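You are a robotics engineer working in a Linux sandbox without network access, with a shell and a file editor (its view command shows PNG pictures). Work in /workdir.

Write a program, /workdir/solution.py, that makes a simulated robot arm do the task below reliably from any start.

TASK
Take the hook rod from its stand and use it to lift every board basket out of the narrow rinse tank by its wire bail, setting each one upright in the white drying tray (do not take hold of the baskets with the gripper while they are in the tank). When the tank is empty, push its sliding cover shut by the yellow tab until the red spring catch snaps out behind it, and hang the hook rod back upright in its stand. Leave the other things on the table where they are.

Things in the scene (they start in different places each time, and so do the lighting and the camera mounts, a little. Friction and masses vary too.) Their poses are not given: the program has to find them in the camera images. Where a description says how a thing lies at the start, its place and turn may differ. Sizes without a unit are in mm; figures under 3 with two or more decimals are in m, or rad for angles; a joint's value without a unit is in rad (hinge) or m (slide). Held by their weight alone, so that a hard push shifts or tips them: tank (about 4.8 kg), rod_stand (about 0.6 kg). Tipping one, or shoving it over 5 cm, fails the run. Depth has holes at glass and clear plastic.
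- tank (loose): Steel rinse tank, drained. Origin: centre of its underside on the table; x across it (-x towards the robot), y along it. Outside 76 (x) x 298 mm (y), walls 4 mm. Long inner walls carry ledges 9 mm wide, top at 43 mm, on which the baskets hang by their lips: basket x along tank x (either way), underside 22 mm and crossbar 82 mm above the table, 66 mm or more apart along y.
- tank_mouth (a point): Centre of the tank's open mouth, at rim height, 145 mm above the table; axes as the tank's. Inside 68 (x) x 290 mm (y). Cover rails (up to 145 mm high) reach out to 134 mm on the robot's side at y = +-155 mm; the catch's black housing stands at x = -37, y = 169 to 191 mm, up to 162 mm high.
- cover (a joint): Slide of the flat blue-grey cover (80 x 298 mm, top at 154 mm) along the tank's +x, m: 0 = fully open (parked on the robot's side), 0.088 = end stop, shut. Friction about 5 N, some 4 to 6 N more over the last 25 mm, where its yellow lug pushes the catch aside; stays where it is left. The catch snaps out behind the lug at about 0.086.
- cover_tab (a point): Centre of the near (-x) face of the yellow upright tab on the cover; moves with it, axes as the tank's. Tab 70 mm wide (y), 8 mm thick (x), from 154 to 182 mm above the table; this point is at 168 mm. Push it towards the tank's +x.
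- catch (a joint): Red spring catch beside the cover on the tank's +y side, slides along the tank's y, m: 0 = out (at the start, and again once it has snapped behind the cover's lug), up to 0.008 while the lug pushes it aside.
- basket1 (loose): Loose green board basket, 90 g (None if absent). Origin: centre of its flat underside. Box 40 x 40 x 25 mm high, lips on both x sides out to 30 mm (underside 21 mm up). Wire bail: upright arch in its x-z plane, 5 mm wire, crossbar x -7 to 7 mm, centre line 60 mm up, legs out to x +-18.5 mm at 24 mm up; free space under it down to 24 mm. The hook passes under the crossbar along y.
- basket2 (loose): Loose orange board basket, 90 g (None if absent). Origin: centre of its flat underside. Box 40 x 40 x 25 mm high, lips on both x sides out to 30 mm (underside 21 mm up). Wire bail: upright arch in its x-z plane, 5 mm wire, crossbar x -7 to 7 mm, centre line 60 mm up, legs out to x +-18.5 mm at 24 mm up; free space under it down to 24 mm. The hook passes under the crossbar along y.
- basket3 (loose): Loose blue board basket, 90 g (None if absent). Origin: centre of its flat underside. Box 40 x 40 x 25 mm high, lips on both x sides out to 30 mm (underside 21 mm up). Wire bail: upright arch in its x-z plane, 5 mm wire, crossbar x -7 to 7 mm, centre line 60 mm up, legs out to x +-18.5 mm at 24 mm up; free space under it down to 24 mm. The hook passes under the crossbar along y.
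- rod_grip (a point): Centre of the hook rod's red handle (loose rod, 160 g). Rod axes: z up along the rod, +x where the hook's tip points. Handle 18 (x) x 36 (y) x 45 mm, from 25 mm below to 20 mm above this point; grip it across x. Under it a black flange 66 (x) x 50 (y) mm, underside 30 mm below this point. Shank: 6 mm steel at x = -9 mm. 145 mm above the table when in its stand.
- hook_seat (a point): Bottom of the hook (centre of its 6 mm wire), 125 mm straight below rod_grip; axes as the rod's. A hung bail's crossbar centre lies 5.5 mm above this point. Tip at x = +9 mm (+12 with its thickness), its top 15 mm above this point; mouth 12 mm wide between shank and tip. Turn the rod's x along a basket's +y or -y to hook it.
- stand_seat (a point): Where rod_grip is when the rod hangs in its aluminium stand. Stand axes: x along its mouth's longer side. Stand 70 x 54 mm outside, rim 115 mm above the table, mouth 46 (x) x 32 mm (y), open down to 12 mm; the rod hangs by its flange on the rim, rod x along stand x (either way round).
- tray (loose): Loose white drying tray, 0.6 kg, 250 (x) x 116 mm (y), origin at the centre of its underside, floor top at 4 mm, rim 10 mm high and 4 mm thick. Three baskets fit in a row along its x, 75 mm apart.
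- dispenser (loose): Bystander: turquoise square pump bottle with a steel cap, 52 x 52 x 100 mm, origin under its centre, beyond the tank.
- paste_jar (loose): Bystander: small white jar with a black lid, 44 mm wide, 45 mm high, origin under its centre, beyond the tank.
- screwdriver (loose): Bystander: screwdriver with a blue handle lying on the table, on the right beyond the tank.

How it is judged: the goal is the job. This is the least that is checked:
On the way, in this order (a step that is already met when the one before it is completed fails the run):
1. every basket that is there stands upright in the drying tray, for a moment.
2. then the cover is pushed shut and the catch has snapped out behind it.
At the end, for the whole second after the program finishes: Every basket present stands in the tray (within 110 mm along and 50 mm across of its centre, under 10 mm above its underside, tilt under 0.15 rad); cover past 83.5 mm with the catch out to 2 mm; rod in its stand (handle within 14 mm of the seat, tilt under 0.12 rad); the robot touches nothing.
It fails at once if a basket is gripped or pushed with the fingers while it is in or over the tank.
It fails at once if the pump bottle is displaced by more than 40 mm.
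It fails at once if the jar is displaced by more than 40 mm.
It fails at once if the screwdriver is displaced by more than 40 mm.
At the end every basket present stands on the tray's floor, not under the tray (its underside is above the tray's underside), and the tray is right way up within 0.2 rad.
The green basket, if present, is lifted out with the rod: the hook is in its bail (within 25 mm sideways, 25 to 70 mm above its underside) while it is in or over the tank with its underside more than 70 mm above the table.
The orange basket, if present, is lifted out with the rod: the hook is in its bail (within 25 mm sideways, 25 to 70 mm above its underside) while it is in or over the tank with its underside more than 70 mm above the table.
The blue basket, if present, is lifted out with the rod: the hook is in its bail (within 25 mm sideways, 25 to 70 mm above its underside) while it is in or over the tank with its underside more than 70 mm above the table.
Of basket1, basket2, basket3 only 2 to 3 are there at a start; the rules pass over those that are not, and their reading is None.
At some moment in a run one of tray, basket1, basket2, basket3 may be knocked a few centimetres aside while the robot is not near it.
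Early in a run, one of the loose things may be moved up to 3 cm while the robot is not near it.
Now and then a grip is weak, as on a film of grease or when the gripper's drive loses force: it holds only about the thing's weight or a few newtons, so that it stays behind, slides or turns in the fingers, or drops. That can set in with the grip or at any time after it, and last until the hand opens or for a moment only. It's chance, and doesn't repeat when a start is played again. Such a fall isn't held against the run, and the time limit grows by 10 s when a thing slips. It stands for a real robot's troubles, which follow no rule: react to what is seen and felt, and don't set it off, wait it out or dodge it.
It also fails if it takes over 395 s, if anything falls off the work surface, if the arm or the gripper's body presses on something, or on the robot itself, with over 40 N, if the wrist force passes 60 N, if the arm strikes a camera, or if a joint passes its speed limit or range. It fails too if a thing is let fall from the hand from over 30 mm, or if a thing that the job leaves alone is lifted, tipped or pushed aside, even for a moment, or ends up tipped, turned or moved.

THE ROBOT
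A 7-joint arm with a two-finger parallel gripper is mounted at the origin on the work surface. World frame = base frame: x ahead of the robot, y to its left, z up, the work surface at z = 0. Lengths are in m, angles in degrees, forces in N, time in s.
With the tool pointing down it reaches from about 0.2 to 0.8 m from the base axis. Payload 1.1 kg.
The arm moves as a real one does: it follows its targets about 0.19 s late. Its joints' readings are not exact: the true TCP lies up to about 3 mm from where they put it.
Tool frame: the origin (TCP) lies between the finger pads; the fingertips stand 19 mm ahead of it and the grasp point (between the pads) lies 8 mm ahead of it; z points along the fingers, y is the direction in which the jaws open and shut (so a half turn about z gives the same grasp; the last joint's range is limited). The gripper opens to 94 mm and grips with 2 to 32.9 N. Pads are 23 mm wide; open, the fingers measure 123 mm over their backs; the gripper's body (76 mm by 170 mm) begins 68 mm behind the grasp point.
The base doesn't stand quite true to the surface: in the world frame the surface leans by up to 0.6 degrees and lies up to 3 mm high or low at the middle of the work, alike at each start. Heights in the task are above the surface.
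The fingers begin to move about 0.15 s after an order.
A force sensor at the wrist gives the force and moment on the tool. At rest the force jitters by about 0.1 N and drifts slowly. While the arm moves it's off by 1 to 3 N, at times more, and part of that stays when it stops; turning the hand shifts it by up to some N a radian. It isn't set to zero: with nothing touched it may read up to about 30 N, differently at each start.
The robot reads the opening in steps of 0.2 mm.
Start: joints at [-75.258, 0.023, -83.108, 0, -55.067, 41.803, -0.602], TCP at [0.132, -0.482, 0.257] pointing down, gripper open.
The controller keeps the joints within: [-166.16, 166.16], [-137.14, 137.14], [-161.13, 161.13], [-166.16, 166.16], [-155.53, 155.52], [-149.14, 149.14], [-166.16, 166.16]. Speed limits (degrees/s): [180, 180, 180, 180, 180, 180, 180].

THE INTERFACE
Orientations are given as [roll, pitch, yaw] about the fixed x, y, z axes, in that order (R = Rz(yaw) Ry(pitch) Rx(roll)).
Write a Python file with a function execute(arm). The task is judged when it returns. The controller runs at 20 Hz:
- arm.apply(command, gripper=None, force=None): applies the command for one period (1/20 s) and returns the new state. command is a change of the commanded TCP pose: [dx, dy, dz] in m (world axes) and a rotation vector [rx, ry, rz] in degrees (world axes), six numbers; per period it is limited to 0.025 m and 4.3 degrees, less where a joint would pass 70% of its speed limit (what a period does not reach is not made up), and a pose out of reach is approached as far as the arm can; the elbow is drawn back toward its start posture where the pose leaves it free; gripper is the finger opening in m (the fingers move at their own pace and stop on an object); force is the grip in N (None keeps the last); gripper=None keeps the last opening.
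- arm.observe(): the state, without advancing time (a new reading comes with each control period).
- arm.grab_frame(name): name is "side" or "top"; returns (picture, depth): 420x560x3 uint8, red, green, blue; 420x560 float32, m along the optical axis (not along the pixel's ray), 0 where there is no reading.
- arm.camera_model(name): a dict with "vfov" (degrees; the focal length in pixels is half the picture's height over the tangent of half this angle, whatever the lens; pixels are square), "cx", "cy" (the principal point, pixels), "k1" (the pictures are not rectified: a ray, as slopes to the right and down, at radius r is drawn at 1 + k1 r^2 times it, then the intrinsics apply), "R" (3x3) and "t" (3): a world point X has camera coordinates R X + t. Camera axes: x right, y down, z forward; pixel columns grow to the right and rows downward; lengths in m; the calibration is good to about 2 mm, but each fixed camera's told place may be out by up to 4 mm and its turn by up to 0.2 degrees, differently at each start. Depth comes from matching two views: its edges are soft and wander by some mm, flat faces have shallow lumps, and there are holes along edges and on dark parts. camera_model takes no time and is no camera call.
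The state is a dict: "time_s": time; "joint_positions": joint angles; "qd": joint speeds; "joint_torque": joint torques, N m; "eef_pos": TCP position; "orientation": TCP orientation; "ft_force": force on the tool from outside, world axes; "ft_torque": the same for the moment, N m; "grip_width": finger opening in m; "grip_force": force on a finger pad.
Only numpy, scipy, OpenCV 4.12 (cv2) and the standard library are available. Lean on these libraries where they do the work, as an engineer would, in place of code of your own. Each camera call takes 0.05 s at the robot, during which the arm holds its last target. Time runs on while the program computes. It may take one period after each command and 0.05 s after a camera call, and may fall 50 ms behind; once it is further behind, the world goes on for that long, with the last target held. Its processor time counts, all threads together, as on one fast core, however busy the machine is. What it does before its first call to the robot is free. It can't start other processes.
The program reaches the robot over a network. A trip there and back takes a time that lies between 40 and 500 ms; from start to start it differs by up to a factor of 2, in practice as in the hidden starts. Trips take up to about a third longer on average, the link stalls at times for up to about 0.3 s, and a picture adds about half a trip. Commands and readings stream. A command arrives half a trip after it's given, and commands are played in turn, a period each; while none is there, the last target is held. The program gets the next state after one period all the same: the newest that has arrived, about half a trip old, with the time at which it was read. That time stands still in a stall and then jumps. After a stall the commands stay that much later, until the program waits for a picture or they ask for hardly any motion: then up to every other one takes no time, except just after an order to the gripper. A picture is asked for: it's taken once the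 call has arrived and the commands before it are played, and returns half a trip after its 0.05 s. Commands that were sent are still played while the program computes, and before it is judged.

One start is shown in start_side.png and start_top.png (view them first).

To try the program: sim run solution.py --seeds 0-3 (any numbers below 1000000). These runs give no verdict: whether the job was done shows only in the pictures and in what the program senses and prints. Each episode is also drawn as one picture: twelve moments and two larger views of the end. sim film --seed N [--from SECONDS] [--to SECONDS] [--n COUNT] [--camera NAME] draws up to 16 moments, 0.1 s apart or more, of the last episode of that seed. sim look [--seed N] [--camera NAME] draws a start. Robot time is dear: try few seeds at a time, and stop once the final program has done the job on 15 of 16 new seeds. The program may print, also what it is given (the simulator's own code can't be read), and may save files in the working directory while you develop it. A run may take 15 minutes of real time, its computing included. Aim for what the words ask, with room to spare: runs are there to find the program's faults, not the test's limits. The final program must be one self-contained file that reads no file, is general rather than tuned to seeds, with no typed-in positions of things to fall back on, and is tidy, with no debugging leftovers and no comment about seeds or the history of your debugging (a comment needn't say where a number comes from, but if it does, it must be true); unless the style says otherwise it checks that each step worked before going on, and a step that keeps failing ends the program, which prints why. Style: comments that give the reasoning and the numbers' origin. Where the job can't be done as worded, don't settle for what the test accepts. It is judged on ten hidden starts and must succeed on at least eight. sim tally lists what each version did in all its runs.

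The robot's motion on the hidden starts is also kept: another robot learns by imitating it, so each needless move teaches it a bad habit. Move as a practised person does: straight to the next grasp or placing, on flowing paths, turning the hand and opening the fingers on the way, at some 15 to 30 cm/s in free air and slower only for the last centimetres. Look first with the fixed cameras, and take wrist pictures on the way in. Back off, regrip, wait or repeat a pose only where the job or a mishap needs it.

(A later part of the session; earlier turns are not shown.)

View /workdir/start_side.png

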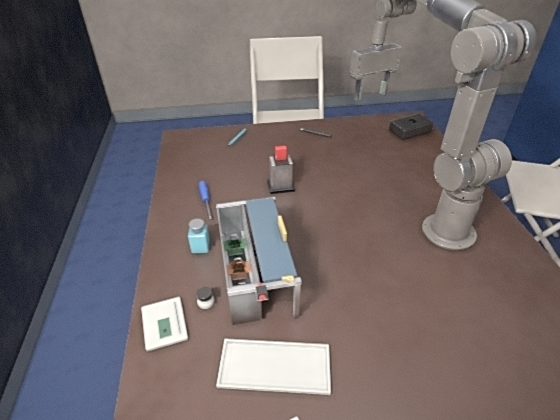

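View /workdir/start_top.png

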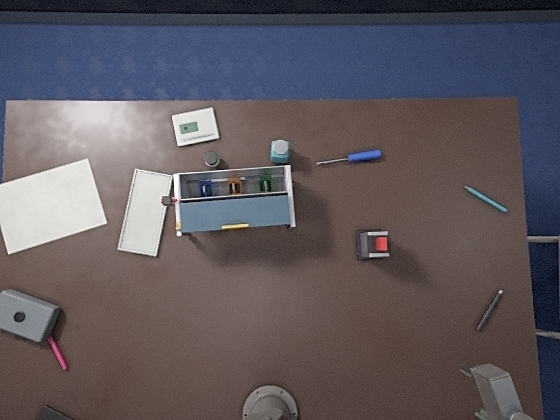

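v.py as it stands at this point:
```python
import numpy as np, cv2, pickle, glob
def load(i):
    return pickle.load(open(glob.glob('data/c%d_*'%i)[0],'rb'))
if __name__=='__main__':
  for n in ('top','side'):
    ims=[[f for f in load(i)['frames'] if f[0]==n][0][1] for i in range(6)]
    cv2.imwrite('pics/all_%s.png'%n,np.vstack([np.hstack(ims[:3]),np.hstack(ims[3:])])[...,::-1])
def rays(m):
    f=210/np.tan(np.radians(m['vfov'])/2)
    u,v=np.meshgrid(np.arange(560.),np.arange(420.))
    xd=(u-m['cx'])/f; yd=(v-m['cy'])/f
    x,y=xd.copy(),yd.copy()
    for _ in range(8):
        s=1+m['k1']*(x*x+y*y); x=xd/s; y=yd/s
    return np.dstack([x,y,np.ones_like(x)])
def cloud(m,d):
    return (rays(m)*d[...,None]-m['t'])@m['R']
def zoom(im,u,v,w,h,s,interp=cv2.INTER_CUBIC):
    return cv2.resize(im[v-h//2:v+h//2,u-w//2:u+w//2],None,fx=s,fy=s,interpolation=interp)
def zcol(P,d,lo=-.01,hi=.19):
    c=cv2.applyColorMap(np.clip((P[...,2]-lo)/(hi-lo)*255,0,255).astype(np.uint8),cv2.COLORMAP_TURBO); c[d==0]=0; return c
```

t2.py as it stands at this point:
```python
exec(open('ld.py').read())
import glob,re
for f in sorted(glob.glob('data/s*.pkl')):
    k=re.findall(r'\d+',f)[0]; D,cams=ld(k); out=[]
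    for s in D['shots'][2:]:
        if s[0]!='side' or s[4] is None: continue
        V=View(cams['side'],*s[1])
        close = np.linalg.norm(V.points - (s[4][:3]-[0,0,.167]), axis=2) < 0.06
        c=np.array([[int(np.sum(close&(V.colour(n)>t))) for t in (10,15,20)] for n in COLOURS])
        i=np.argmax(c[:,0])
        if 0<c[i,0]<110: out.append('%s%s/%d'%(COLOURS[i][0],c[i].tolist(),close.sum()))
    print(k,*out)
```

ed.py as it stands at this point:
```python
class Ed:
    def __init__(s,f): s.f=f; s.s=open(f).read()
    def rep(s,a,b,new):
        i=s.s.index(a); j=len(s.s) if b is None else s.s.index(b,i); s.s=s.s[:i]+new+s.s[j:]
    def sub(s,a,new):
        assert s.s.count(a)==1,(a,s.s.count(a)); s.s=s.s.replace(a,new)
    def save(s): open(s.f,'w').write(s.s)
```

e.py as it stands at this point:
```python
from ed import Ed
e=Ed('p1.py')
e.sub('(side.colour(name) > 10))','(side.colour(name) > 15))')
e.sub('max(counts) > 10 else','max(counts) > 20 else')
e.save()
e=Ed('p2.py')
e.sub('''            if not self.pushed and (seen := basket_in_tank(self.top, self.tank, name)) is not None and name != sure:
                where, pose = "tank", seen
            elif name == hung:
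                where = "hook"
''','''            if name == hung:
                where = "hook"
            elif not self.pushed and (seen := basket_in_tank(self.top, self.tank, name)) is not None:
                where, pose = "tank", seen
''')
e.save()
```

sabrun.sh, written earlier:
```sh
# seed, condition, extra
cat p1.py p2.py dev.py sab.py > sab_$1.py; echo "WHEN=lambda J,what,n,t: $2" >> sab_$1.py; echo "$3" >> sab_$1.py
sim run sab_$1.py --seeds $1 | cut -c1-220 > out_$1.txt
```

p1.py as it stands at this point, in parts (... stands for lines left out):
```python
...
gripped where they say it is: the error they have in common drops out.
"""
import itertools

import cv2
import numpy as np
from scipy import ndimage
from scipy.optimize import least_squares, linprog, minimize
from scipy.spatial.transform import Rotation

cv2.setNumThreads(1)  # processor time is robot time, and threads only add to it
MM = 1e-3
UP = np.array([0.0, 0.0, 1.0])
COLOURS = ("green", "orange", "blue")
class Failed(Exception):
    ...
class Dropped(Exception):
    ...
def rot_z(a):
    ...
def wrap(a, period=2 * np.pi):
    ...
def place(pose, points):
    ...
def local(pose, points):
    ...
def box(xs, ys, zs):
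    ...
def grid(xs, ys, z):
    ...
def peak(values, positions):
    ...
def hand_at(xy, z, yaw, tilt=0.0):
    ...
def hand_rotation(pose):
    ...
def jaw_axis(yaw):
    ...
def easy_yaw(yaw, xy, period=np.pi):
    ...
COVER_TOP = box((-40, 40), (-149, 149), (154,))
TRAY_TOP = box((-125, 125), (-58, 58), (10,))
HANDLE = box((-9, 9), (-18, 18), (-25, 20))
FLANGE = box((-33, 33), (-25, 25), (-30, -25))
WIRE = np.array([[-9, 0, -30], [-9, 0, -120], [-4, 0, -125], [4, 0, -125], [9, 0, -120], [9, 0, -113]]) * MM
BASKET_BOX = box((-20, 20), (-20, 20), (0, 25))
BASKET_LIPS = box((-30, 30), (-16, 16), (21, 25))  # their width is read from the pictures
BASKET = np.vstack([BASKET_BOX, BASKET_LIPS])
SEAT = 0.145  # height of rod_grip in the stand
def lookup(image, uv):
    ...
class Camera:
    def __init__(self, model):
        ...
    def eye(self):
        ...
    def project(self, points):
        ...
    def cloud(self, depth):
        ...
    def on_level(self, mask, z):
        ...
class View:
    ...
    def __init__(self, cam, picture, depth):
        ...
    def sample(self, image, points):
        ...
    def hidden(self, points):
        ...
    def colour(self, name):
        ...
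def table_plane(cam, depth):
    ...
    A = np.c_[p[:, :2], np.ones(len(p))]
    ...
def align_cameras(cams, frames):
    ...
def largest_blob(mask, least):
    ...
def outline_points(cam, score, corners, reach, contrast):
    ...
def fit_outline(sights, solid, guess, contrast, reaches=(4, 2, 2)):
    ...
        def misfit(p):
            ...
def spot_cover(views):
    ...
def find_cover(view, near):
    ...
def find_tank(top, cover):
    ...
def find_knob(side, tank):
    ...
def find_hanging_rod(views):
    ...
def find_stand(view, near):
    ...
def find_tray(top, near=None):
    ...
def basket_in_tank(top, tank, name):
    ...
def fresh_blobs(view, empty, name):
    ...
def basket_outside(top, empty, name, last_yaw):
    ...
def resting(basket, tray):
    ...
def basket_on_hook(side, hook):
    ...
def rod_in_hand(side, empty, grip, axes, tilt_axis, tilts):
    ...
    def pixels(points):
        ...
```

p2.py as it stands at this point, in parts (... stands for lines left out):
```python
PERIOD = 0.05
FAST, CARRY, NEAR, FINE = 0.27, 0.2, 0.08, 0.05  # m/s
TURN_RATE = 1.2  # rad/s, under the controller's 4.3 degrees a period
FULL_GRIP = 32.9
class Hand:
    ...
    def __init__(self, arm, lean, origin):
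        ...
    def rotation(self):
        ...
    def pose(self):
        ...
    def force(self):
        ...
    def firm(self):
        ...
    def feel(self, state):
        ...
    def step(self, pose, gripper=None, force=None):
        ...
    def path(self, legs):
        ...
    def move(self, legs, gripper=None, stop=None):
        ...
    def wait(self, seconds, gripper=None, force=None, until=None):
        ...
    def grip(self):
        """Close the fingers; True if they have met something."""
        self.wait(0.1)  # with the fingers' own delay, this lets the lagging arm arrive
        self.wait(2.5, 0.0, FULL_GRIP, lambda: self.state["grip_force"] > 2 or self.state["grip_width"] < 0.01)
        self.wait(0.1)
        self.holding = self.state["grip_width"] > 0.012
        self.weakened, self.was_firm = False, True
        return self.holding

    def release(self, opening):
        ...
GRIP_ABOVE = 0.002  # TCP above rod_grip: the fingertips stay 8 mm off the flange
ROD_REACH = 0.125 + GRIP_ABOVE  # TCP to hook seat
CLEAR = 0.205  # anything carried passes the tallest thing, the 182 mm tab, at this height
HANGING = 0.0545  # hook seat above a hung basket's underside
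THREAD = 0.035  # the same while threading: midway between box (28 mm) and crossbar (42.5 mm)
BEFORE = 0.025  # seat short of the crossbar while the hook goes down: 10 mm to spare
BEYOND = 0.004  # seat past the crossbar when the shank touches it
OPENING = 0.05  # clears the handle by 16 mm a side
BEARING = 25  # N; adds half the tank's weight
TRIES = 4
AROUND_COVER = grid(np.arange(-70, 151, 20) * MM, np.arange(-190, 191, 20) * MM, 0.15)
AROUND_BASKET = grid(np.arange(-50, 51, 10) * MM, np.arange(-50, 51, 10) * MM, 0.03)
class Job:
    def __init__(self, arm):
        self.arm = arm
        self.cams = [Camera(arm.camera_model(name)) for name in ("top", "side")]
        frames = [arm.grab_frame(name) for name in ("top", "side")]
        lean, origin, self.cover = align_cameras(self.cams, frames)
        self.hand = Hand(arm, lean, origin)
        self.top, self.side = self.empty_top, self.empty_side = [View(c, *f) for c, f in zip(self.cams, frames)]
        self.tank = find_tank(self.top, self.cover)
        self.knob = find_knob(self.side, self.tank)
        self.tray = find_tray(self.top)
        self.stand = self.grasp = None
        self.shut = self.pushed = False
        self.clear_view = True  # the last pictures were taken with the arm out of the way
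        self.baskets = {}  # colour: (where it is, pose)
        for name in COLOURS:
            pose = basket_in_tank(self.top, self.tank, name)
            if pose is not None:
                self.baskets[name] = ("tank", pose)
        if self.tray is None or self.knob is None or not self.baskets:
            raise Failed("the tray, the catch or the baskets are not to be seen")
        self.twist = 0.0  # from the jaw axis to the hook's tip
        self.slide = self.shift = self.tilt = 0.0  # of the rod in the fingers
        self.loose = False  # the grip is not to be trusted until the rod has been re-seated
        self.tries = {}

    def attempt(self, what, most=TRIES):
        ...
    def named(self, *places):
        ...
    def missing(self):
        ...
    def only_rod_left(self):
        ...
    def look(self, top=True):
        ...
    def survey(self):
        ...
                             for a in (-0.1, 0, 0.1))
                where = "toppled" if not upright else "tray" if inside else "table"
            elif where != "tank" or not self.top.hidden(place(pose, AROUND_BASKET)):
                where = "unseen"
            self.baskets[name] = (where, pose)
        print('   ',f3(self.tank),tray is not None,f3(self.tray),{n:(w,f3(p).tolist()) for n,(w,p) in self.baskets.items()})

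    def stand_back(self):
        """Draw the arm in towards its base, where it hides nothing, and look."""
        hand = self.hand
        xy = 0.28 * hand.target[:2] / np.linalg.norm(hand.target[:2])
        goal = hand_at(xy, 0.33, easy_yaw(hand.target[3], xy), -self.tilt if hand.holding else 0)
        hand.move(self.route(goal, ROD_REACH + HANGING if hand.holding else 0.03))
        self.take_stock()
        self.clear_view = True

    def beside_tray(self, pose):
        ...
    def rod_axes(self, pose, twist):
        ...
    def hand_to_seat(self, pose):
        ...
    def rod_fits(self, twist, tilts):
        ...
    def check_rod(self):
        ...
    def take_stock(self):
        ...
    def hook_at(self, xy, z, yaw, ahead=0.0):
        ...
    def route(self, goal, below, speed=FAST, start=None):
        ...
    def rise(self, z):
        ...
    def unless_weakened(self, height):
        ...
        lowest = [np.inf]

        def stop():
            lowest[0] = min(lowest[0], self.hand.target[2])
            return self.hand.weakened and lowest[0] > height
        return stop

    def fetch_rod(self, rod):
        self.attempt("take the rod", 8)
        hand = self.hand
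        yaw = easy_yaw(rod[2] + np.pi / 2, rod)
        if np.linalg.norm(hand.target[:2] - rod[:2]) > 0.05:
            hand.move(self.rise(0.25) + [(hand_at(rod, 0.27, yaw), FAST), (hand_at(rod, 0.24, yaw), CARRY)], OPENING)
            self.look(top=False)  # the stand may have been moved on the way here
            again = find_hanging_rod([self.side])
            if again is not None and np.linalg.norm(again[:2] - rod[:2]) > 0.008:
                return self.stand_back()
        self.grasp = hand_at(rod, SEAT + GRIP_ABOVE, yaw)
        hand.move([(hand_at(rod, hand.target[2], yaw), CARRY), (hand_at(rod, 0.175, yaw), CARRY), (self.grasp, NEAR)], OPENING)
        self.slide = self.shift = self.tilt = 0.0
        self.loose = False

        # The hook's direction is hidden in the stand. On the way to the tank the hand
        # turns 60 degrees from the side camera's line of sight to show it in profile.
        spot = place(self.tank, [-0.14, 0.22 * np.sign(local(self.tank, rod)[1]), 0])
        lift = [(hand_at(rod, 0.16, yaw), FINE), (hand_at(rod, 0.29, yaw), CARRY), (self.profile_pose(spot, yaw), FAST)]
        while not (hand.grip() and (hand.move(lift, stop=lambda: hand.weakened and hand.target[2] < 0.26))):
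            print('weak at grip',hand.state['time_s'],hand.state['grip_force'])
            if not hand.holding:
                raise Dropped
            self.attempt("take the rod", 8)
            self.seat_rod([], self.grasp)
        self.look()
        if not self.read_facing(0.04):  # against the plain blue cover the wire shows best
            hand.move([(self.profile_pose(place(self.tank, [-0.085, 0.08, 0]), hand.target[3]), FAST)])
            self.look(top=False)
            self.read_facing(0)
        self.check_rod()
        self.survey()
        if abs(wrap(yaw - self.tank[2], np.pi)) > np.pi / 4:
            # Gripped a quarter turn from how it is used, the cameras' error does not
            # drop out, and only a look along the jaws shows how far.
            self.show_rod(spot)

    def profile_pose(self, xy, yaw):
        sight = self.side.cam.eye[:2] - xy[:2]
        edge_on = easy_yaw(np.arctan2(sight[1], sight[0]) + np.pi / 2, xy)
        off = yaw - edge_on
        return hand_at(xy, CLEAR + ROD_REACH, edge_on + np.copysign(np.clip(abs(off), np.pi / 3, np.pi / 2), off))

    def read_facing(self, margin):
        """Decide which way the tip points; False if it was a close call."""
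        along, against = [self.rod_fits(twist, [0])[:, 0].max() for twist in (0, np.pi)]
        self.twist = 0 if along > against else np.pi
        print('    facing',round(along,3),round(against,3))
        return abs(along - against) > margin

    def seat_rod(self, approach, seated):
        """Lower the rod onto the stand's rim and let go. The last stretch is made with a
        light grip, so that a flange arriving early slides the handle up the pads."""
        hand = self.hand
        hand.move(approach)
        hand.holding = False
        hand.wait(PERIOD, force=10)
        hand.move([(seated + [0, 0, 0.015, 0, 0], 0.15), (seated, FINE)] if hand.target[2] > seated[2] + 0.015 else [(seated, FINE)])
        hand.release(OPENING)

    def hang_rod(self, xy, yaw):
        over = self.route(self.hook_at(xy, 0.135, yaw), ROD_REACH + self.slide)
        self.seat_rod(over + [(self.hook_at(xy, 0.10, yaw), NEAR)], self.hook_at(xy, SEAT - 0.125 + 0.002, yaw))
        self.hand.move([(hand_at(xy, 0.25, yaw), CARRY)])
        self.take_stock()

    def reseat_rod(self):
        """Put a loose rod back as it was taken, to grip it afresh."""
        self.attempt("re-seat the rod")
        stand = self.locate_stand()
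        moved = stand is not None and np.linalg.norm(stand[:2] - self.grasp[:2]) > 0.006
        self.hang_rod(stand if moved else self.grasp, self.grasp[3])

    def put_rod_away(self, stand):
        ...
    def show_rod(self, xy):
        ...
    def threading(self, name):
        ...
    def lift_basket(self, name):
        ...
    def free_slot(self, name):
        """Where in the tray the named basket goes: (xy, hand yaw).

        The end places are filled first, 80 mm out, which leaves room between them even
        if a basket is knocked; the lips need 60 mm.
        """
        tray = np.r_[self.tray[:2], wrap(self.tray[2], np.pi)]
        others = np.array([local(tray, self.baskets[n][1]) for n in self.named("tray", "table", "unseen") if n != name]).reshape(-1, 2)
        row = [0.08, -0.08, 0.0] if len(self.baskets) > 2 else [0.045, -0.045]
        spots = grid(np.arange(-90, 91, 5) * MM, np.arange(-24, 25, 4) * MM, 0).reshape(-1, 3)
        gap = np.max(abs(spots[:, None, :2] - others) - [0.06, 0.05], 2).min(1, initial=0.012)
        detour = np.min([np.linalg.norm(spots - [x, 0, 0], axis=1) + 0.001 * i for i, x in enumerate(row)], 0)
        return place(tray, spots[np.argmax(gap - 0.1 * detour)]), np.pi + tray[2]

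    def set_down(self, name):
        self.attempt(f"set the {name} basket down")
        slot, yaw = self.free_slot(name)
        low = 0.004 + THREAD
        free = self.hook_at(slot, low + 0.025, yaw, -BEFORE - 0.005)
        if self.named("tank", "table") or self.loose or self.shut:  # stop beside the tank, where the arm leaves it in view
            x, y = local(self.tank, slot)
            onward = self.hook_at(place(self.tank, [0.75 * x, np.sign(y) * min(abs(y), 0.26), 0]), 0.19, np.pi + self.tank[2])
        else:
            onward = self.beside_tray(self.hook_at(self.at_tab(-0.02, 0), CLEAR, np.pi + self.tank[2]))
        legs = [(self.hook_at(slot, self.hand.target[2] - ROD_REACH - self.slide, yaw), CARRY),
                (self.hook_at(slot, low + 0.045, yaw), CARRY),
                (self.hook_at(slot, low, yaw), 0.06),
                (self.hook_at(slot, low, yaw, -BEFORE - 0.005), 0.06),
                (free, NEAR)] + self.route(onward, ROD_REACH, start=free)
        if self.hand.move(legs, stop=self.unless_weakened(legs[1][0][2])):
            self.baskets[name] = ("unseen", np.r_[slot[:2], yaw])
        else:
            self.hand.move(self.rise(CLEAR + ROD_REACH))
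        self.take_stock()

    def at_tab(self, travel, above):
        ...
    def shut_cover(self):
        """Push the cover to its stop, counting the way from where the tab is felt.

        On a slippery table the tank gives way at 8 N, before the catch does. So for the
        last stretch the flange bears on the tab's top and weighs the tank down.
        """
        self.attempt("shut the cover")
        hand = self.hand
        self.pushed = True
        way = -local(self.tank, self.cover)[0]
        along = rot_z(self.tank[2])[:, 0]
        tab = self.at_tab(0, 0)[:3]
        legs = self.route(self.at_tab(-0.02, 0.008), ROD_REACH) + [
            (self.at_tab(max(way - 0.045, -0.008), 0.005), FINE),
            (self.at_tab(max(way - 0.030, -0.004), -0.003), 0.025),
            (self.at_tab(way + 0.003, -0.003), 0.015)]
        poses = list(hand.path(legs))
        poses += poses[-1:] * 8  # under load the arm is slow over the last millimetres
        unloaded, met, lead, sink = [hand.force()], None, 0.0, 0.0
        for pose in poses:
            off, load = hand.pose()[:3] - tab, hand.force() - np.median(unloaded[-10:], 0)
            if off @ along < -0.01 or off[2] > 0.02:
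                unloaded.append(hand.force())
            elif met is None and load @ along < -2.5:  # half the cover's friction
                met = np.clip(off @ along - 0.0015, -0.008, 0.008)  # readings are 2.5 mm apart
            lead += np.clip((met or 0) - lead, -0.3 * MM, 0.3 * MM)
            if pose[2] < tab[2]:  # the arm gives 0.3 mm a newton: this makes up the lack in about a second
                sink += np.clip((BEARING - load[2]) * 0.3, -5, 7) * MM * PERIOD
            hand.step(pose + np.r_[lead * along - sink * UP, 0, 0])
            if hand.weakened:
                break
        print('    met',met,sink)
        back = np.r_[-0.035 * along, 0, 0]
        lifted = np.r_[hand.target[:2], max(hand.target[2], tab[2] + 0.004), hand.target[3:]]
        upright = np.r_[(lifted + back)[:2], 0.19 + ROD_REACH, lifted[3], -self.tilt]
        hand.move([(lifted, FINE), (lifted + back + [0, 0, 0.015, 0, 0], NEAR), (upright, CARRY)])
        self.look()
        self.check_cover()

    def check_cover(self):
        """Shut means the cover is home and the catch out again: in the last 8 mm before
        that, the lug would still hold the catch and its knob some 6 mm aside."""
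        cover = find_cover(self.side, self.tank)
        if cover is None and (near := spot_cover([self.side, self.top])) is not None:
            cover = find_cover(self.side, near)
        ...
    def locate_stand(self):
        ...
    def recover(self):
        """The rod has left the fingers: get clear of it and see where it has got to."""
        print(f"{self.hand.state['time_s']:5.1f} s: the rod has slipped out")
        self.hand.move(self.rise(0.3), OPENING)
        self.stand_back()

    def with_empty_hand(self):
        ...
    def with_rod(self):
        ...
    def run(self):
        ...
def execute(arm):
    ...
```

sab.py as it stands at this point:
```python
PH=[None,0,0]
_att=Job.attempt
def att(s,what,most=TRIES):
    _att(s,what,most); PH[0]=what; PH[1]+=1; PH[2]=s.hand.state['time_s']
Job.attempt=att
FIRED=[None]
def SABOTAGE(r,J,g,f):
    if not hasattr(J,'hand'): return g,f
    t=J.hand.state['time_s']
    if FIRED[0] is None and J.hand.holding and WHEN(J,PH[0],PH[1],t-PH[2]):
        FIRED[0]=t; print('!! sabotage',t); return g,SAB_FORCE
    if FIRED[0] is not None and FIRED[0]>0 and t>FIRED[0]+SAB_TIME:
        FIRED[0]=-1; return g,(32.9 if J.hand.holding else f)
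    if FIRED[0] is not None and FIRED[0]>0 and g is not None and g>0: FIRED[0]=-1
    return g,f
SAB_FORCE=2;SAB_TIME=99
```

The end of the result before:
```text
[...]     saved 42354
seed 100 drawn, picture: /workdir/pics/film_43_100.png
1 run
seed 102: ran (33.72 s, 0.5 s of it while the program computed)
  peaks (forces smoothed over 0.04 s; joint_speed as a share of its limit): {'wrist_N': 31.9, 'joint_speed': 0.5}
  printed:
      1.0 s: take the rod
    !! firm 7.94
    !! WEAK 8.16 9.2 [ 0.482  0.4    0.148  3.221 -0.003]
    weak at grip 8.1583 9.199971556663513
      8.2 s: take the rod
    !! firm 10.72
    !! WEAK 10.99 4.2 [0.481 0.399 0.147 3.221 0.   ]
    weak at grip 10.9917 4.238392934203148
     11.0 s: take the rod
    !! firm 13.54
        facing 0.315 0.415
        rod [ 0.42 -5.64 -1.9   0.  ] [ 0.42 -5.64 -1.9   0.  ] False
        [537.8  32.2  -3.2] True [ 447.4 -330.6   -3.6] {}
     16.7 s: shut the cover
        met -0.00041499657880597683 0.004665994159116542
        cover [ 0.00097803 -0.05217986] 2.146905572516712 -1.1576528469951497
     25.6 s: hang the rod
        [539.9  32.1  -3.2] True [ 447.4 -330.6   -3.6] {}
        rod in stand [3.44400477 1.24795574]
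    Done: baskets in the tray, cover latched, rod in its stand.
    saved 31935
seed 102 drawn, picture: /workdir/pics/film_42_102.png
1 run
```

```bash
cd /workdir; cat > t2.py <<'E'
exec(open('ld.py').read())
from v import zoom
rows=[]
for k in (42354,):
    D,cams=ld(k)
    V=lambda s:View(cams[s[0]],*s[1])
    sh=D['shots']; t0,s0=V(sh[0]),V(sh[1]); t1,s1=V(sh[-2]),V(sh[-1])
    r0=find_hanging_rod([t0,s0]); print(k,'start',f3(r0),'top',f3(find_hanging_rod([t0])),'side',f3(find_hanging_rod([s0])))
    tt=[V(s) for s in sh if s[0]=='top'][-2]; ss=[V(s) for s in sh if s[0]=='side'][-2]
    print('   stand',f3(find_stand(tt,r0)),f3(find_stand(ss,r0)))
    print('   end',f3(find_hanging_rod([t1,s1])),f3(find_hanging_rod([t1])),f3(find_hanging_rod([s1])), 'hand',sh[-1][4].round(4))
    row=[]
    for v in (t0,tt,t1,s0,ss,s1):
        c=v.cam.project(np.r_[r0[:2],.11]).astype(int); row.append(zoom(v.picture,c[0],c[1],60,70,4))
    rows.append(np.hstack(row))
    for tg,p,s in [l for l in D['log'] if 3.8<l[2]['time_s']<7 or 23.5<l[2]['time_s']<27][::4]:
        print(round(s['time_s'],1),(tg[:3]*1e3).round(1),(p[:3]*1e3).round(1),p[3].round(2),np.round(s['ft_force'],1),s['grip_width'])
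cv2.imwrite('pics/a.png',np.vstack(rows)[...,::-1])
D,cams=ld(31935)
for tg,p,s in [l for l in D['log'] if 18<l[2]['time_s']<25.5][::3]:
    print(round(s['time_s'],1),(tg[:3]*1e3).round(1),(p[:3]*1e3).round(1),np.round(s['ft_force'],1))
E
python3 t2.py
```

View /workdir/pics/a.png

```text
42354 start [ 433.9 -327.6  106.4] top [ 433.8 -327.1  105. ] side [ 433.8 -330.    81. ]
   stand [ 434.9 -328.2   13.1] [ 435.8 -324.7   14. ]
   end [ 436.2 -337.     7.6] [ 436.4 -336.7   10.7] [ 434.7 -335.8    6.4] hand [ 0.4349 -0.3282  0.25    1.7993  0.    ]
3.8 [ 433.9 -327.6  226.9] [ 433.7 -328.4  241.7] 3.43 [ 11.7 -11.8  -5.6] 0.05
4.0 [ 433.9 -327.6  191.5] [ 433.9 -328.1  241.1] 3.43 [ 11.5 -11.6  -5.6] 0.05
4.2 [ 433.9 -327.6  165.5] [ 434.2 -328.2  239. ] 3.43 [ 11.9 -11.2  -4.9] 0.05
4.4 [ 433.9 -327.6  151.2] [ 434.5 -328.4  221.6] 3.43 [ 12.3 -10.8  -5.8] 0.05
4.6 [ 433.9 -327.6  147. ] [ 433.8 -327.9  193.5] 3.43 [ 11.6 -11.9  -7.3] 0.05
4.8 [ 433.9 -327.6  147. ] [ 433.7 -327.8  165.5] 3.43 [ 11.9 -10.9  -5.2] 0.05
5.0 [ 433.9 -327.6  147. ] [ 433.9 -327.9  152.4] 3.43 [ 11.2 -11.7  -6. ] 0.05
5.2 [ 433.9 -327.6  147. ] [ 434.  -328.1  148.6] 3.43 [ 11.8 -11.8  -5.7] 0.05
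5.4 [ 433.9 -327.6  147. ] [ 434.1 -328.1  148.2] 3.43 [ 10.6 -11.   -5.5] 0.031200000000000002
5.6 [ 433.9 -327.6  147. ] [ 434.5 -327.6  147.8] 3.43 [ 11.3 -11.3  -5.2] 0.018000000000000002
5.8 [ 433.9 -327.6  148.8] [ 434.5 -327.6  147.8] 3.43 [ 11.3 -11.3  -5.1] 0.018000000000000002
6.0 [ 433.9 -327.6  159.1] [ 434.5 -327.6  147.8] 3.43 [ 11.4 -11.3  -5.1] 0.018000000000000002
6.2 [ 433.9 -327.6  188.3] [ 434.5 -327.6  147.8] 3.43 [ 11.3 -11.5  -5.1] 0.018000000000000002
6.4 [ 433.9 -327.6  228. ] [ 434.5 -327.6  147.8] 3.43 [ 11.8 -11.9  -7.4] 0.018000000000000002
6.5 [ 434.1 -326.4  267.4] [ 432.6 -326.1  148.9] 3.43 [ 11.5 -11.8  -7.5] 0.018000000000000002
6.8 [ 437.6 -302.5  295.6] [ 433.9 -327.1  183.4] 3.43 [ 11.4 -12.3  -7.5] 0.018000000000000002
23.5 [ 434.9 -328.2  149.5] [ 435.2 -329.   205.1] 1.8 [ 10.4 -13.3  -7.6] 0.018000000000000002
23.7 [ 434.9 -328.2  149. ] [ 434.6 -328.6  178.8] 1.8 [ 11.8 -13.8  -8.2] 0.018000000000000002
23.9 [ 434.9 -328.2  149. ] [ 434.7 -328.7  156.1] 1.8 [ 11.2 -12.6  -8.1] 0.018000000000000002
24.1 [ 434.9 -328.2  149. ] [ 434.8 -328.8  152.1] 1.8 [ 11.4 -12.7  -7.5] 0.018000000000000002
24.4 [ 434.9 -328.2  149. ] [ 435.  -328.9  150.3] 1.8 [ 10.6 -13.   -6. ] 0.0262
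24.6 [ 434.9 -328.2  150.1] [ 435.2 -329.1  150.3] 1.8 [ 10.6 -13.1  -6.1] 0.0494
24.8 [ 434.9 -328.2  170.1] [ 435.2 -329.1  150.3] 1.8 [ 10.8 -12.9  -6. ] 0.05
24.9 [ 434.9 -328.2  209. ] [ 435.2 -329.1  150.3] 1.8 [ 10.7 -12.9  -5.9] 0.05
25.2 [ 434.9 -328.2  242.1] [ 435.2 -329.1  150.3] 1.8 [ 11.  -13.1  -5.7] 0.05
25.3 [ 434.9 -328.2  250. ] [ 433.1 -327.5  151. ] 1.8 [ 11.2 -12.8  -7.1] 0.05
18.0 [401.7  39.9 297.1] [407.5 147.8 334.9] [10.9 -7.5 -3.4]
18.1 [401.7  39.8 267.2] [406.  109.9 335.1] [ 7.7 -6.3 -3.1]
18.3 [402.2  39.8 239.3] [405.1  84.1 334.3] [ 8.4 -7.5 -1.4]
18.4 [406.   39.6 224.1] [402.9  49.2 321.6] [10.7 -7.7 -3.3]
18.6 [412.9  39.2 221.5] [400.2  40.6 298.9] [ 9.5 -9.2 -2.2]
18.7 [420.4  38.7 221. ] [399.9  38.7 271.9] [ 9.2 -6.7 -3.9]
18.9 [427.9  38.3 220.6] [400.   38.4 251.1] [ 9.3 -7.5 -2.2]
19.0 [435.3  37.9 220.2] [403.2  38.5 236.7] [ 9.1 -8.1 -3. ]
19.2 [442.8  37.5 219.7] [409.5  38.9 224.3] [ 9.8 -8.2 -3.9]
19.3 [449.9  37.1 219.2] [414.6  38.4 219.2] [ 9.1 -7.8 -4.1]
19.4 [455.   36.8 218. ] [422.2  38.1 220. ] [ 4.3 -6.5 -1.6]
19.6 [458.   36.6 216.3] [429.8  37.7 220. ] [ 4.8 -7.4 -1.7]
19.8 [461.3  36.5 214.5] [438.1  37.4 219.8] [ 4.  -7.7 -1.8]
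19.9 [464.6  36.3 211.7] [445.7  37.1 219.6] [ 4.8 -7.7 -1.5]
20.1 [467.6  36.1 209.4] [453.   37.  218.9] [ 5.1 -7.3 -1.3]
20.2 [470.1  36.  208. ] [456.3  36.9 217.8] [ 5.1 -7.2 -1.5]
20.4 [472.4  35.8 207. ] [458.5  36.8 216.8] [ 4.4 -7.1 -1.6]
20.6 [474.6  35.7 206.1] [464.8  36.4 214.8] [ 4.5 -9.1  9.5]
20.7 [476.8  35.6 205.6] [468.3  36.2 214.7] [ 4.6 -9.6 13.4]
20.8 [479.1  35.5 205.4] [471.3  36.  214.6] [ 1.8 -9.2 18.6]
21.0 [481.3  35.3 205.3] [473.8  35.8 214.6] [ 1.5 -9.8 22.3]
21.1 [483.6  35.2 205.3] [475.6  35.7 214.6] [ 1.5 -9.9 24.1]
21.3 [485.8  35.1 205.5] [478.8  35.5 214.5] [  0.6 -10.4  25.9]
21.4 [488.1  35.  205.7] [480.7  35.4 214.5] [  0.2 -10.3  26.2]
21.6 [490.3  34.8 205.9] [482.2  35.3 214.5] [ 2.4 -9.8 25.2]
21.7 [492.6  34.7 206. ] [486.9  35.  214.5] [  3.5 -10.   23.3]
21.9 [494.8  34.6 206.1] [489.7  34.8 214.5] [  5.6 -11.5  21.3]
22.1 [497.1  34.5 206.1] [494.2  34.6 214.5] [ 6.1 -9.9 20.6]
22.2 [499.2  34.3 206. ] [495.1  34.5 214.5] [ 5.1 -9.7 21.2]
22.3 [500.4  34.3 206. ] [496.8  34.4 214.5] [  5.2 -10.3  20.7]
22.5 [500.6  34.3 206. ] [497.7  34.4 214.5] [ 1.1 -8.9 23.2]
22.6 [500.6  34.3 206.1] [498.   34.3 214.5] [-2.9 -7.5 25.4]
22.8 [500.6  34.3 206.3] [498.3  34.3 214.5] [-5.  -7.3 27.1]
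22.9 [500.6  34.3 206.5] [499.1  34.4 214.5] [-2.7 -7.2 25.6]
23.0 [500.6  34.3 208.3] [499.8  34.4 214.5] [-2.6 -7.1 25.8]
23.2 [499.9  34.3 213.9] [500.   34.3 214.5] [-3.5 -7.1 25.6]
23.4 [494.8  34.6 220. ] [500.   34.3 214.5] [-3.5 -7.3 24.5]
23.6 [484.7  35.1 225. ] [500.   34.3 214.6] [-2.  -7.1 17.8]
23.7 [474.   35.7 230.5] [500.1  34.4 214.7] [ 1.3 -6.7  3.9]
23.9 [467.1  36.1 244.7] [499.9  34.4 214.9] [ 5.6 -7.2 -4.3]
24.0 [465.7  36.2 271.3] [498.9  34.3 220.6] [10.4 -8.  -2.8]
24.1 [465.7  36.2 299.3] [488.4  33.9 227.3] [ 9.2 -7.6 -3.8]
24.3 [465.7  36.2 314.7] [474.7  33.3 235. ] [ 8.9 -6.8 -3.2]
24.4 [465.7  36.2 317. ] [470.6  33.5 244.5] [10.  -6.8 -3.9]
```

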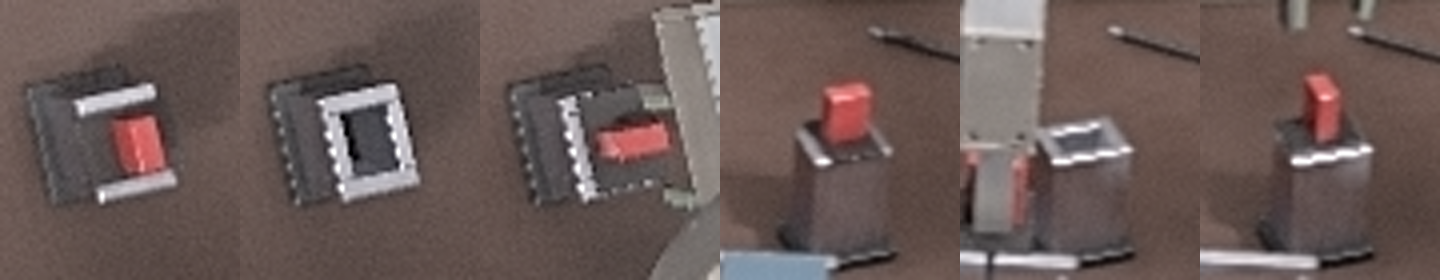

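```bash
cd /workdir; cat > e.py <<'E'
from ed import Ed
import re
e=Ed('p1.py')
e.sub('least_squares, linprog, minimize','least_squares, linprog')
e.s=re.sub(r"    if [^\n]*: print\('    [^\n]*\n","",e.s)
e.save()
e=Ed('p2.py')
e.s=re.sub(r" +print\('[^\n]*\n","",e.s)
e.sub('''        self.twist = 0.0  # from the jaw axis to the hook's tip
''','''        self.facing = None  # in the stand, the tip points along the jaw axis of this yaw
        self.twist = 0.0  # from the jaw axis to the hook's tip
''')
e.rep('    def fetch_rod','    def profile_pose','''    def fetch_rod(self, rod):
        """Draw the rod from its stand. If the grip is felt to weaken while the hook is still
        in there, put it back and grip afresh."""
        self.attempt("take the rod", 8)
        hand = self.hand
        yaw = easy_yaw(rod[2] + np.pi / 2, rod)
        if np.linalg.norm(hand.target[:2] - rod[:2]) > 0.05:
            hand.move(self.rise(0.25) + [(hand_at(rod, 0.27, yaw), FAST), (hand_at(rod, 0.24, yaw), CARRY)], OPENING)
            self.look(top=False)  # the stand may have been moved on the way here
            again = find_hanging_rod([self.side])
            if again is not None and np.linalg.norm(again[:2] - rod[:2]) > 0.008:
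                self.stand_back()
                return
        self.grasp = hand_at(rod, SEAT + GRIP_ABOVE, yaw)
        hand.move([(hand_at(rod, hand.target[2], yaw), CARRY), (hand_at(rod, 0.175, yaw), CARRY), (self.grasp, NEAR)],
                  OPENING)
        self.slide = self.shift = self.tilt = 0.0
        self.loose = False

        spot = place(self.tank, [-0.14, 0.22 * np.sign(local(self.tank, rod)[1]), 0])  # on the way to the tank
        if self.facing is None:
            shown = self.profile_pose(spot, yaw)
        else:
            shown = hand_at(spot, CLEAR + ROD_REACH, np.pi + self.tank[2])
            self.twist = 0.0 if np.cos(self.facing - yaw) > 0 else np.pi
        lift = [(hand_at(rod, 0.16, yaw), FINE), (hand_at(rod, 0.29, yaw), CARRY), (shown, FAST)]
        hand.grip()
        while not hand.move(lift, stop=lambda: hand.weakened and hand.target[2] < 0.26):
            self.attempt("take the rod", 8)
            self.seat_rod(self.grasp)
            hand.grip()

        self.look()
        self.clear_view = False
        if self.facing is None and not self.read_facing():  # against the plain blue cover the wire shows best
            hand.move([(self.profile_pose(place(self.tank, [-0.085, 0.08, 0]), hand.target[3]), FAST)])
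            self.look(top=False)
            self.read_facing()
        self.check_rod()
        self.survey()
        if self.facing is None and abs(wrap(yaw - self.tank[2], np.pi)) > np.pi / 4:
            # Gripped a quarter turn from how it is used, the cameras' error does not
            # drop out, and only a look along the jaws shows how far.
            self.show_rod(spot)

''')
e.sub('''    def profile_pose(self, xy, yaw):
''','''    def profile_pose(self, xy, yaw):
        """The stand hides which way the hook points: turned 60 degrees or more from the
        side camera's line of sight, it shows in profile."""
''')
e.sub('def read_facing(self, margin):','def read_facing(self):')
e.sub('self.twist = 0 if along','self.twist = 0.0 if along')
e.sub('return abs(along - against) > margin','return abs(along - against) > 0.04  # a clear view gives about 0.1')
e.rep('    def seat_rod','    def reseat_rod','''    def seat_rod(self, seated):
        """Lower the rod onto the stand's rim and let go. The grip is lightened first, so that
        a flange arriving early slides the handle up the pads."""
        hand = self.hand
        hand.holding = False
        hand.wait(PERIOD, force=10)
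        near = np.r_[seated[:2], min(hand.target[2], seated[2] + 0.015), seated[3:]]
        hand.move([(near, 0.15), (seated, FINE)])
        hand.release(OPENING)

    def hang_rod(self, xy, yaw):
        over = self.route(self.hook_at(xy, 0.135, yaw), ROD_REACH + self.slide)
        self.hand.move(over + [(self.hook_at(xy, 0.10, yaw), NEAR)])  # past the rim, at 0.115
        self.seat_rod(self.hook_at(xy, SEAT - 0.125 + 0.002, yaw))
        self.facing = yaw + self.twist
        self.hand.move([(hand_at(xy, 0.25, yaw), CARRY)])
        self.take_stock()

''')
e.sub('''        """Close the fingers; True if they have met something."""
''','')
e.sub('''        self.holding = self.state["grip_width"] > 0.012
        self.weakened, self.was_firm = False, True
        return self.holding
''','''        self.holding, self.weakened, self.was_firm = True, False, True
        self.feel(self.state)
''')
e.sub('''        self.hand.move(self.rise(0.3), OPENING)
''','''        self.facing = None
        self.hand.move(self.rise(0.25), OPENING)
''')
e.sub('''        if self.named("tank", "table") or self.loose or self.shut:  # stop beside the tank, where the arm leaves it in view
''','''        if self.named("tank", "table") or self.loose or self.shut:
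            # Stop beside the tank, where the arm leaves it in view.
''')
e.sub('''            onward = self.hook_at(place(self.tank, [0.75 * x, np.sign(y) * min(abs(y), 0.26), 0]), 0.19, np.pi + self.tank[2])
''','''            onward = self.hook_at(place(self.tank, [0.75 * x, np.clip(y, -0.26, 0.26), 0]), 0.19, np.pi + self.tank[2])
''')
e.sub('''        others = np.array([local(tray, self.baskets[n][1]) for n in self.named("tray", "table", "unseen") if n != name]).reshape(-1, 2)
''','''        others = np.reshape([local(tray, self.baskets[n][1])
                             for n in self.named("tray", "table", "unseen") if n != name], (-1, 2))
''')
e.save()
E
python3 e.py; cat >> dev.py <<'E'
def _wrap(name,show):
    f=getattr(Job,name)
    def g(s,*a):
        r=f(s,*a); print('   ',name,*show(s,r)); return r
    setattr(Job,name,g)
_wrap('survey',lambda s,r:(f3(s.tank),f3(s.tray),{n:(w,f3(p).tolist()) for n,(w,p) in s.baskets.items()}))
_wrap('check_rod',lambda s,r:(np.round([s.slide*1e3,s.shift*1e3,s.tilt*57.3],1),s.loose))
_wrap('read_facing',lambda s,r:(s.twist,r))
_wrap('stand_back',lambda s,r:())
_wrap('check_cover',lambda s,r:((local(s.tank,s.cover)*1e3).round(1),f3(s.tank),s.shut))
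_fh=find_hanging_rod
def find_hanging_rod(v):
    r=_fh(v); J=JOB[0]
    if r is not None and getattr(J,'stand',None) is not None: print('    in stand',(local(J.stand,r)*1e3).round(1))
    return r
E
cat p1.py p2.py > solution.py; awk 'length>120{print FILENAME": "FNR": "length}' solution.py; grep -n "print" solution.py
cat > sab.py <<'E'
PH=[None,0,0]
_att=Job.attempt
def att(s,what,most=TRIES):
    _att(s,what,most); PH[0]=what; PH[1]+=1; PH[2]=s.hand.state['time_s']
Job.attempt=att
FIRED=[None]
def SABOTAGE(r,J,g,f):
    if not hasattr(J,'hand'): return g,f
    t=J.hand.state['time_s']
    if FIRED[0] is None and J.hand.holding and WHEN(J,PH[0],PH[1],t-PH[2]):
        FIRED[0]=t; print('!! sabotage',t); return (SAB_OPEN if SAB_OPEN else g),SAB_FORCE
    if FIRED[0] is not None and FIRED[0]>0 and t>FIRED[0]+SAB_TIME:
        FIRED[0]=-1; return (0.0 if SAB_OPEN else g),(32.9 if J.hand.holding else f)
    if FIRED[0] is not None and FIRED[0]>0 and g is not None and g>0: FIRED[0]=-1
    return g,f
SAB_FORCE=2;SAB_TIME=99;SAB_OPEN=None
E
sh sabrun.sh 104 "'hook' in what and n>=4 and t>0.3" "" &
sh sabrun.sh 105 "'shut' in what and t>3.0" "" &
sh sabrun.sh 106 "'take' in what and J.hand.target[2]>0.283" "SAB_OPEN=0.024;SAB_TIME=0.3;SAB_FORCE=32.9" &
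wait; cat out_104.txt out_105.txt out_106.txt
```

```text
solution.py: 881: 125
solution.py: 900: 123
617:        print(f"{self.hand.state['time_s']:5.1f} s: {what}")
1016:        print(f"{self.hand.state['time_s']:5.1f} s: the rod has slipped out")
1079:        print("Done: baskets in the tray, cover latched, rod in its stand.")
1081:        print(f"Stopped: {why}.")
seed 104: ran (91.17 s, 1.61 s of it while the program computed)
  peaks (forces smoothed over 0.04 s; joint_speed as a share of its limit): {'wrist_N': 34.95, 'joint_speed': 0.51}
  printed:
      1.4 s: take the rod
    !! firm 6.37
        read_facing 3.141592653589793 True
        check_rod [0. 0. 0.] False
        survey [592.9 -78.9  -6.3] [471.3 434.    0.9] {'green': ('tank', [598.1, 3.5, -6.3]), 'orange': ('tank', [582.2, -159.6, -6.3]), 'blue': ('tank', [591.6, -73.3, -6.3])}
      9.7 s: hook the orange basket
        check_rod [ 0.  -0.5  0. ] False
        survey [592.9 -78.9  -6.3] [471.2 433.    0.5] {'green': ('tank', [603.3, 2.8, -6.3]), 'orange': ('hook', [582.2, -159.6, -6.3]), 'blue': ('tank', [593.4, -73.7, -6.3])}
     18.8 s: set the orange basket down
        check_rod [ 0.  -1.2  0. ] False
        survey [592.9 -78.9  -6.3] [471.2 433.    0.5] {'green': ('tank', [603.1, 2.7, -6.3]), 'orange': ('unseen', [551.2, 433.8, 180.5]), 'blue': ('tank', [593.3, -73.7, -6.3])}
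     24.2 s: hook the green basket
    !! sabotage 24.5417
    !! WEAK 25.03 2.2 [ 0.548  0.187  0.318  3.031 -0.002]
        check_rod [0. 0. 0.] True
        survey [592.9 -78.9  -6.3] [521.3 417.6   1.4] {'green': ('tank', [604.6, -1.1, -6.3]), 'orange': ('tray', [594.9, 427.4, 2.3]), 'blue': ('tank', [593.4, -73.7, -6.3])}
     27.1 s: re-seat the rod
        survey [592.9 -78.9  -6.3] [521.3 417.7   1.5] {'green': ('tank', [603.2, 2.7, -6.3]), 'orange': ('tray', [594.9, 427.5, 2.6]), 'blue': ('tank', [593.2, -73.8, -6.3])}
        survey [592.9 -78.9  -6.3] [521.4 417.7   1.4] {'green': ('tank', [603.0, 2.7, -6.3]), 'orange': ('tray', [594.9, 427.5, 2.5]), 'blue': ('tank', [593.2, -73.7, -6.3])}
        stand_back
     37.4 s: take the rod
    !! firm 41.69
        check_rod [0. 0. 0.] False
        survey [592.9 -78.9  -6.3] [521.3 417.8   1.5] {'green': ('tank', [602.5, 3.2, -6.3]), 'orange': ('tray', [594.9, 427.3, 1.6]), 'blue': ('tank', [592.8, -73.6, -6.3])}
     45.2 s: hook the blue basket
        check_rod [0. 0. 0.] False
        survey [592.9 -78.9  -6.3] [521.3 416.7   1.9] {'green': ('tank', [603.3, 2.8, -6.3]), 'orange': ('tray', [595.0, 427.4, 2.3]), 'blue': ('hook', [592.8, -73.6, -6.3])}
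     54.2 s: set the blue basket down
        check_rod [0. 0. 0.] False
        survey [592.9 -78.9  -6.3] [521.3 418.7   1.4] {'green': ('tank', [603.5, 2.7, -6.3]), 'orange': ('tray', [594.9, 427.3, 2.4]), 'blue': ('unseen', [441.4, 414.1, 181.9])}
     59.8 s: hook the green basket
        check_rod [0. 0. 0.] False
        survey [592.9 -78.9  -6.3] [521.4 416.5   1.4] {'green': ('hook', [603.5, 2.7, -6.3]), 'orange': ('tray', [594.9, 427.5, 2.4]), 'blue': ('tray', [446.0, 416.5, -3.1])}
     67.9 s: set the green basket down
        check_rod [ 0.  -0.3  0. ] False
        survey [592.9 -78.9  -6.3] [520.9 417.8   1.4] {'green': ('tray', [523.6, 421.4, 8.1]), 'orange': ('tray', [594.7, 427.3, 2.0]), 'blue': ('tray', [446.2, 416.3, -3.1])}
     74.3 s: shut the cover
        check_cover [-0.5 -0. ] [593.1 -78.9  -6.3] True
     82.8 s: hang the rod
        survey [593.1 -78.9  -6.3] [521.3 417.7   1.5] {'green': ('tray', [523.6, 421.9, 9.2]), 'orange': ('tray', [594.8, 427.4, 1.9]), 'blue': ('tray', [446.3, 416.4, -3.1])}
        in stand [-1.5  0. ]
    Done: baskets in the tray, cover latched, rod in its stand.
    saved 19706
seed 104 drawn, picture: /workdir/pics/film_45_104.png
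1 run
seed 105: ran (81.6 s, 1.54 s of it while the program computed)
  peaks (forces smoothed over 0.04 s; joint_speed as a share of its limit): {'wrist_N': 31.61, 'joint_speed': 0.42}
  printed:
      0.9 s: take the rod
    !! firm 7.63
        read_facing 3.141592653589793 True
        check_rod [0. 0. 0.] False
        survey [593.4  10.7   0.1] [ 523.3 -330.1    5.3] {'orange': ('tank', [593.7, 17.8, 0.1]), 'blue': ('tank', [592.8, 104.6, 0.1])}
     10.9 s: hook the blue basket
        check_rod [0. 2. 0.] False
        survey [593.4  10.7   0.1] [ 523.5 -329.5    5.5] {'orange': ('tank', [594.4, 17.7, 0.1]), 'blue': ('hook', [592.8, 104.6, 0.1])}
     18.4 s: set the blue basket down
        check_rod [0.  1.9 0. ] False
        survey [593.4  10.7   0.1] [ 523.5 -329.5    5.5] {'orange': ('tank', [593.8, 17.8, 0.1]), 'blue': ('unseen', [568.3, -325.2, 185.5])}
     22.7 s: hook the orange basket
        check_rod [0.  2.1 0. ] False
        survey [593.4  10.7   0.1] [ 523.2 -330.     5.3] {'orange': ('hook', [593.8, 17.8, 0.1]), 'blue': ('tray', [567.1, -324.4, 180.7])}
     30.2 s: set the orange basket down
        check_rod [0.  0.3 0. ] False
        survey [593.4  10.7   0.1] [ 523.4 -330.     5.3] {'orange': ('tray', [432.1, -307.8, 5.0]), 'blue': ('tray', [567.0, -324.3, 180.3])}
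     35.5 s: shut the cover
    !! sabotage 38.55
    !! WEAK 38.98 2.0 [0.529 0.011 0.215 3.143 0.089]
        check_cover [-26.4  -0. ] [593.   10.7   0.1] False
        check_rod [-7.4  2.4 12. ] True
        survey [593.   10.7   0.1] [ 523.3 -330.     5.3] {'orange': ('tray', [432.1, -307.8, 5.3]), 'blue': ('tray', [567.1, -324.5, 180.2])}
     43.1 s: re-seat the rod
        survey [593.   10.7   0.1] [ 523.3 -330.     5.3] {'orange': ('tray', [432.2, -307.8, 5.0]), 'blue': ('tray', [567.0, -324.4, 180.6])}
        survey [593.   10.7   0.1] [ 523.3 -330.     5.3] {'orange': ('tray', [432.2, -307.7, 5.2]), 'blue': ('tray', [567.1, -324.2, 181.1])}
        stand_back
     52.4 s: take the rod
    !! firm 56.87
        check_rod [0.  0.4 0. ] False
        survey [593.   10.7   0.1] [ 523.3 -330.     5.3] {'orange': ('tray', [432.0, -307.8, 4.6]), 'blue': ('tray', [567.1, -324.4, 180.9])}
     60.0 s: shut the cover
        check_cover [-7.2 -0. ] [593.3  10.7   0.1] False
     67.8 s: shut the cover
        check_cover [0.2 0. ] [593.1  10.7   0.1] True
     73.5 s: hang the rod
        survey [593.1  10.7   0.1] [ 523.3 -330.     5.3] {'orange': ('tray', [432.1, -307.8, 4.8]), 'blue': ('tray', [567.1, -324.4, 180.2])}
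        in stand [6.  7.4]
    Done: baskets in the tray, cover latched, rod in its stand.
    saved 14124
seed 105 drawn, picture: /workdir/pics/film_44_105.png
1 run
seed 106: ran (65.2 s, 1.03 s of it while the program computed)
  peaks (forces smoothed over 0.04 s; joint_speed as a share of its limit): {'wrist_N': 33.28, 'joint_speed': 0.51}
  printed:
      1.5 s: take the rod
    !! firm 6.28
    !! sabotage 7.4
    !! WEAK 8.11 0.0 [ 0.404 -0.383  0.271  2.803 -0.003]
     10.1 s: the rod has slipped out
        survey [578.3  -7.   -0.5] [517.5 261.2 -10. ] {'orange': ('tank', [578.9, -9.8, -0.5]), 'blue': ('tank', [575.0, 86.0, -0.5])}
        stand_back
     13.3 s: take the rod
    !! firm 18.06
        read_facing 3.141592653589793 True
        check_rod [0. 0. 0.] False
        survey [578.3  -7.   -0.5] [517.4 261.2 -10. ] {'orange': ('tank', [578.9, -9.7, -0.5]), 'blue': ('tank', [575.0, 86.0, -0.5])}
     21.8 s: hook the orange basket
        check_rod [ 0.  -2.1  0. ] False
        survey [578.3  -7.   -0.5] [517.4 260.8 -10.1] {'orange': ('hook', [578.9, -9.7, -0.5]), 'blue': ('tank', [575.0, 86.5, -0.5])}
     29.4 s: set the orange basket down
        check_rod [ 0.  -3.1  0. ] False
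        survey [578.3  -7.   -0.5] [517.5 260.9 -10.2] {'orange': ('unseen', [561.7, 252.9, 169.9]), 'blue': ('tank', [575.0, 86.2, -0.5])}
     34.2 s: hook the blue basket
        check_rod [ 0.  -1.8  0. ] False
        survey [578.3  -7.   -0.5] [578.  283.3 -10.5] {'orange': ('tray', [609.6, 269.3, 168.3]), 'blue': ('hook', [575.0, 86.2, -0.5])}
     41.4 s: set the blue basket down
        check_rod [ 0.  -4.1  0. ] False
        survey [578.3  -7.   -0.5] [578.1 283.5 -10.7] {'orange': ('tray', [609.7, 269.3, 168.5]), 'blue': ('tray', [535.9, 290.4, 171.3])}
     47.8 s: shut the cover
        check_cover [1. 0.] [579.8  -7.   -0.5] True
     56.4 s: hang the rod
        survey [579.8  -7.   -0.5] [578.1 283.5 -10.7] {'orange': ('tray', [609.7, 269.4, 168.4]), 'blue': ('tray', [535.9, 290.3, 171.6])}
        in stand [3.3 0.2]
    Done: baskets in the tray, cover latched, rod in its stand.
    saved 35392
seed 106 drawn, picture: /workdir/pics/film_46_106.png
1 run
```

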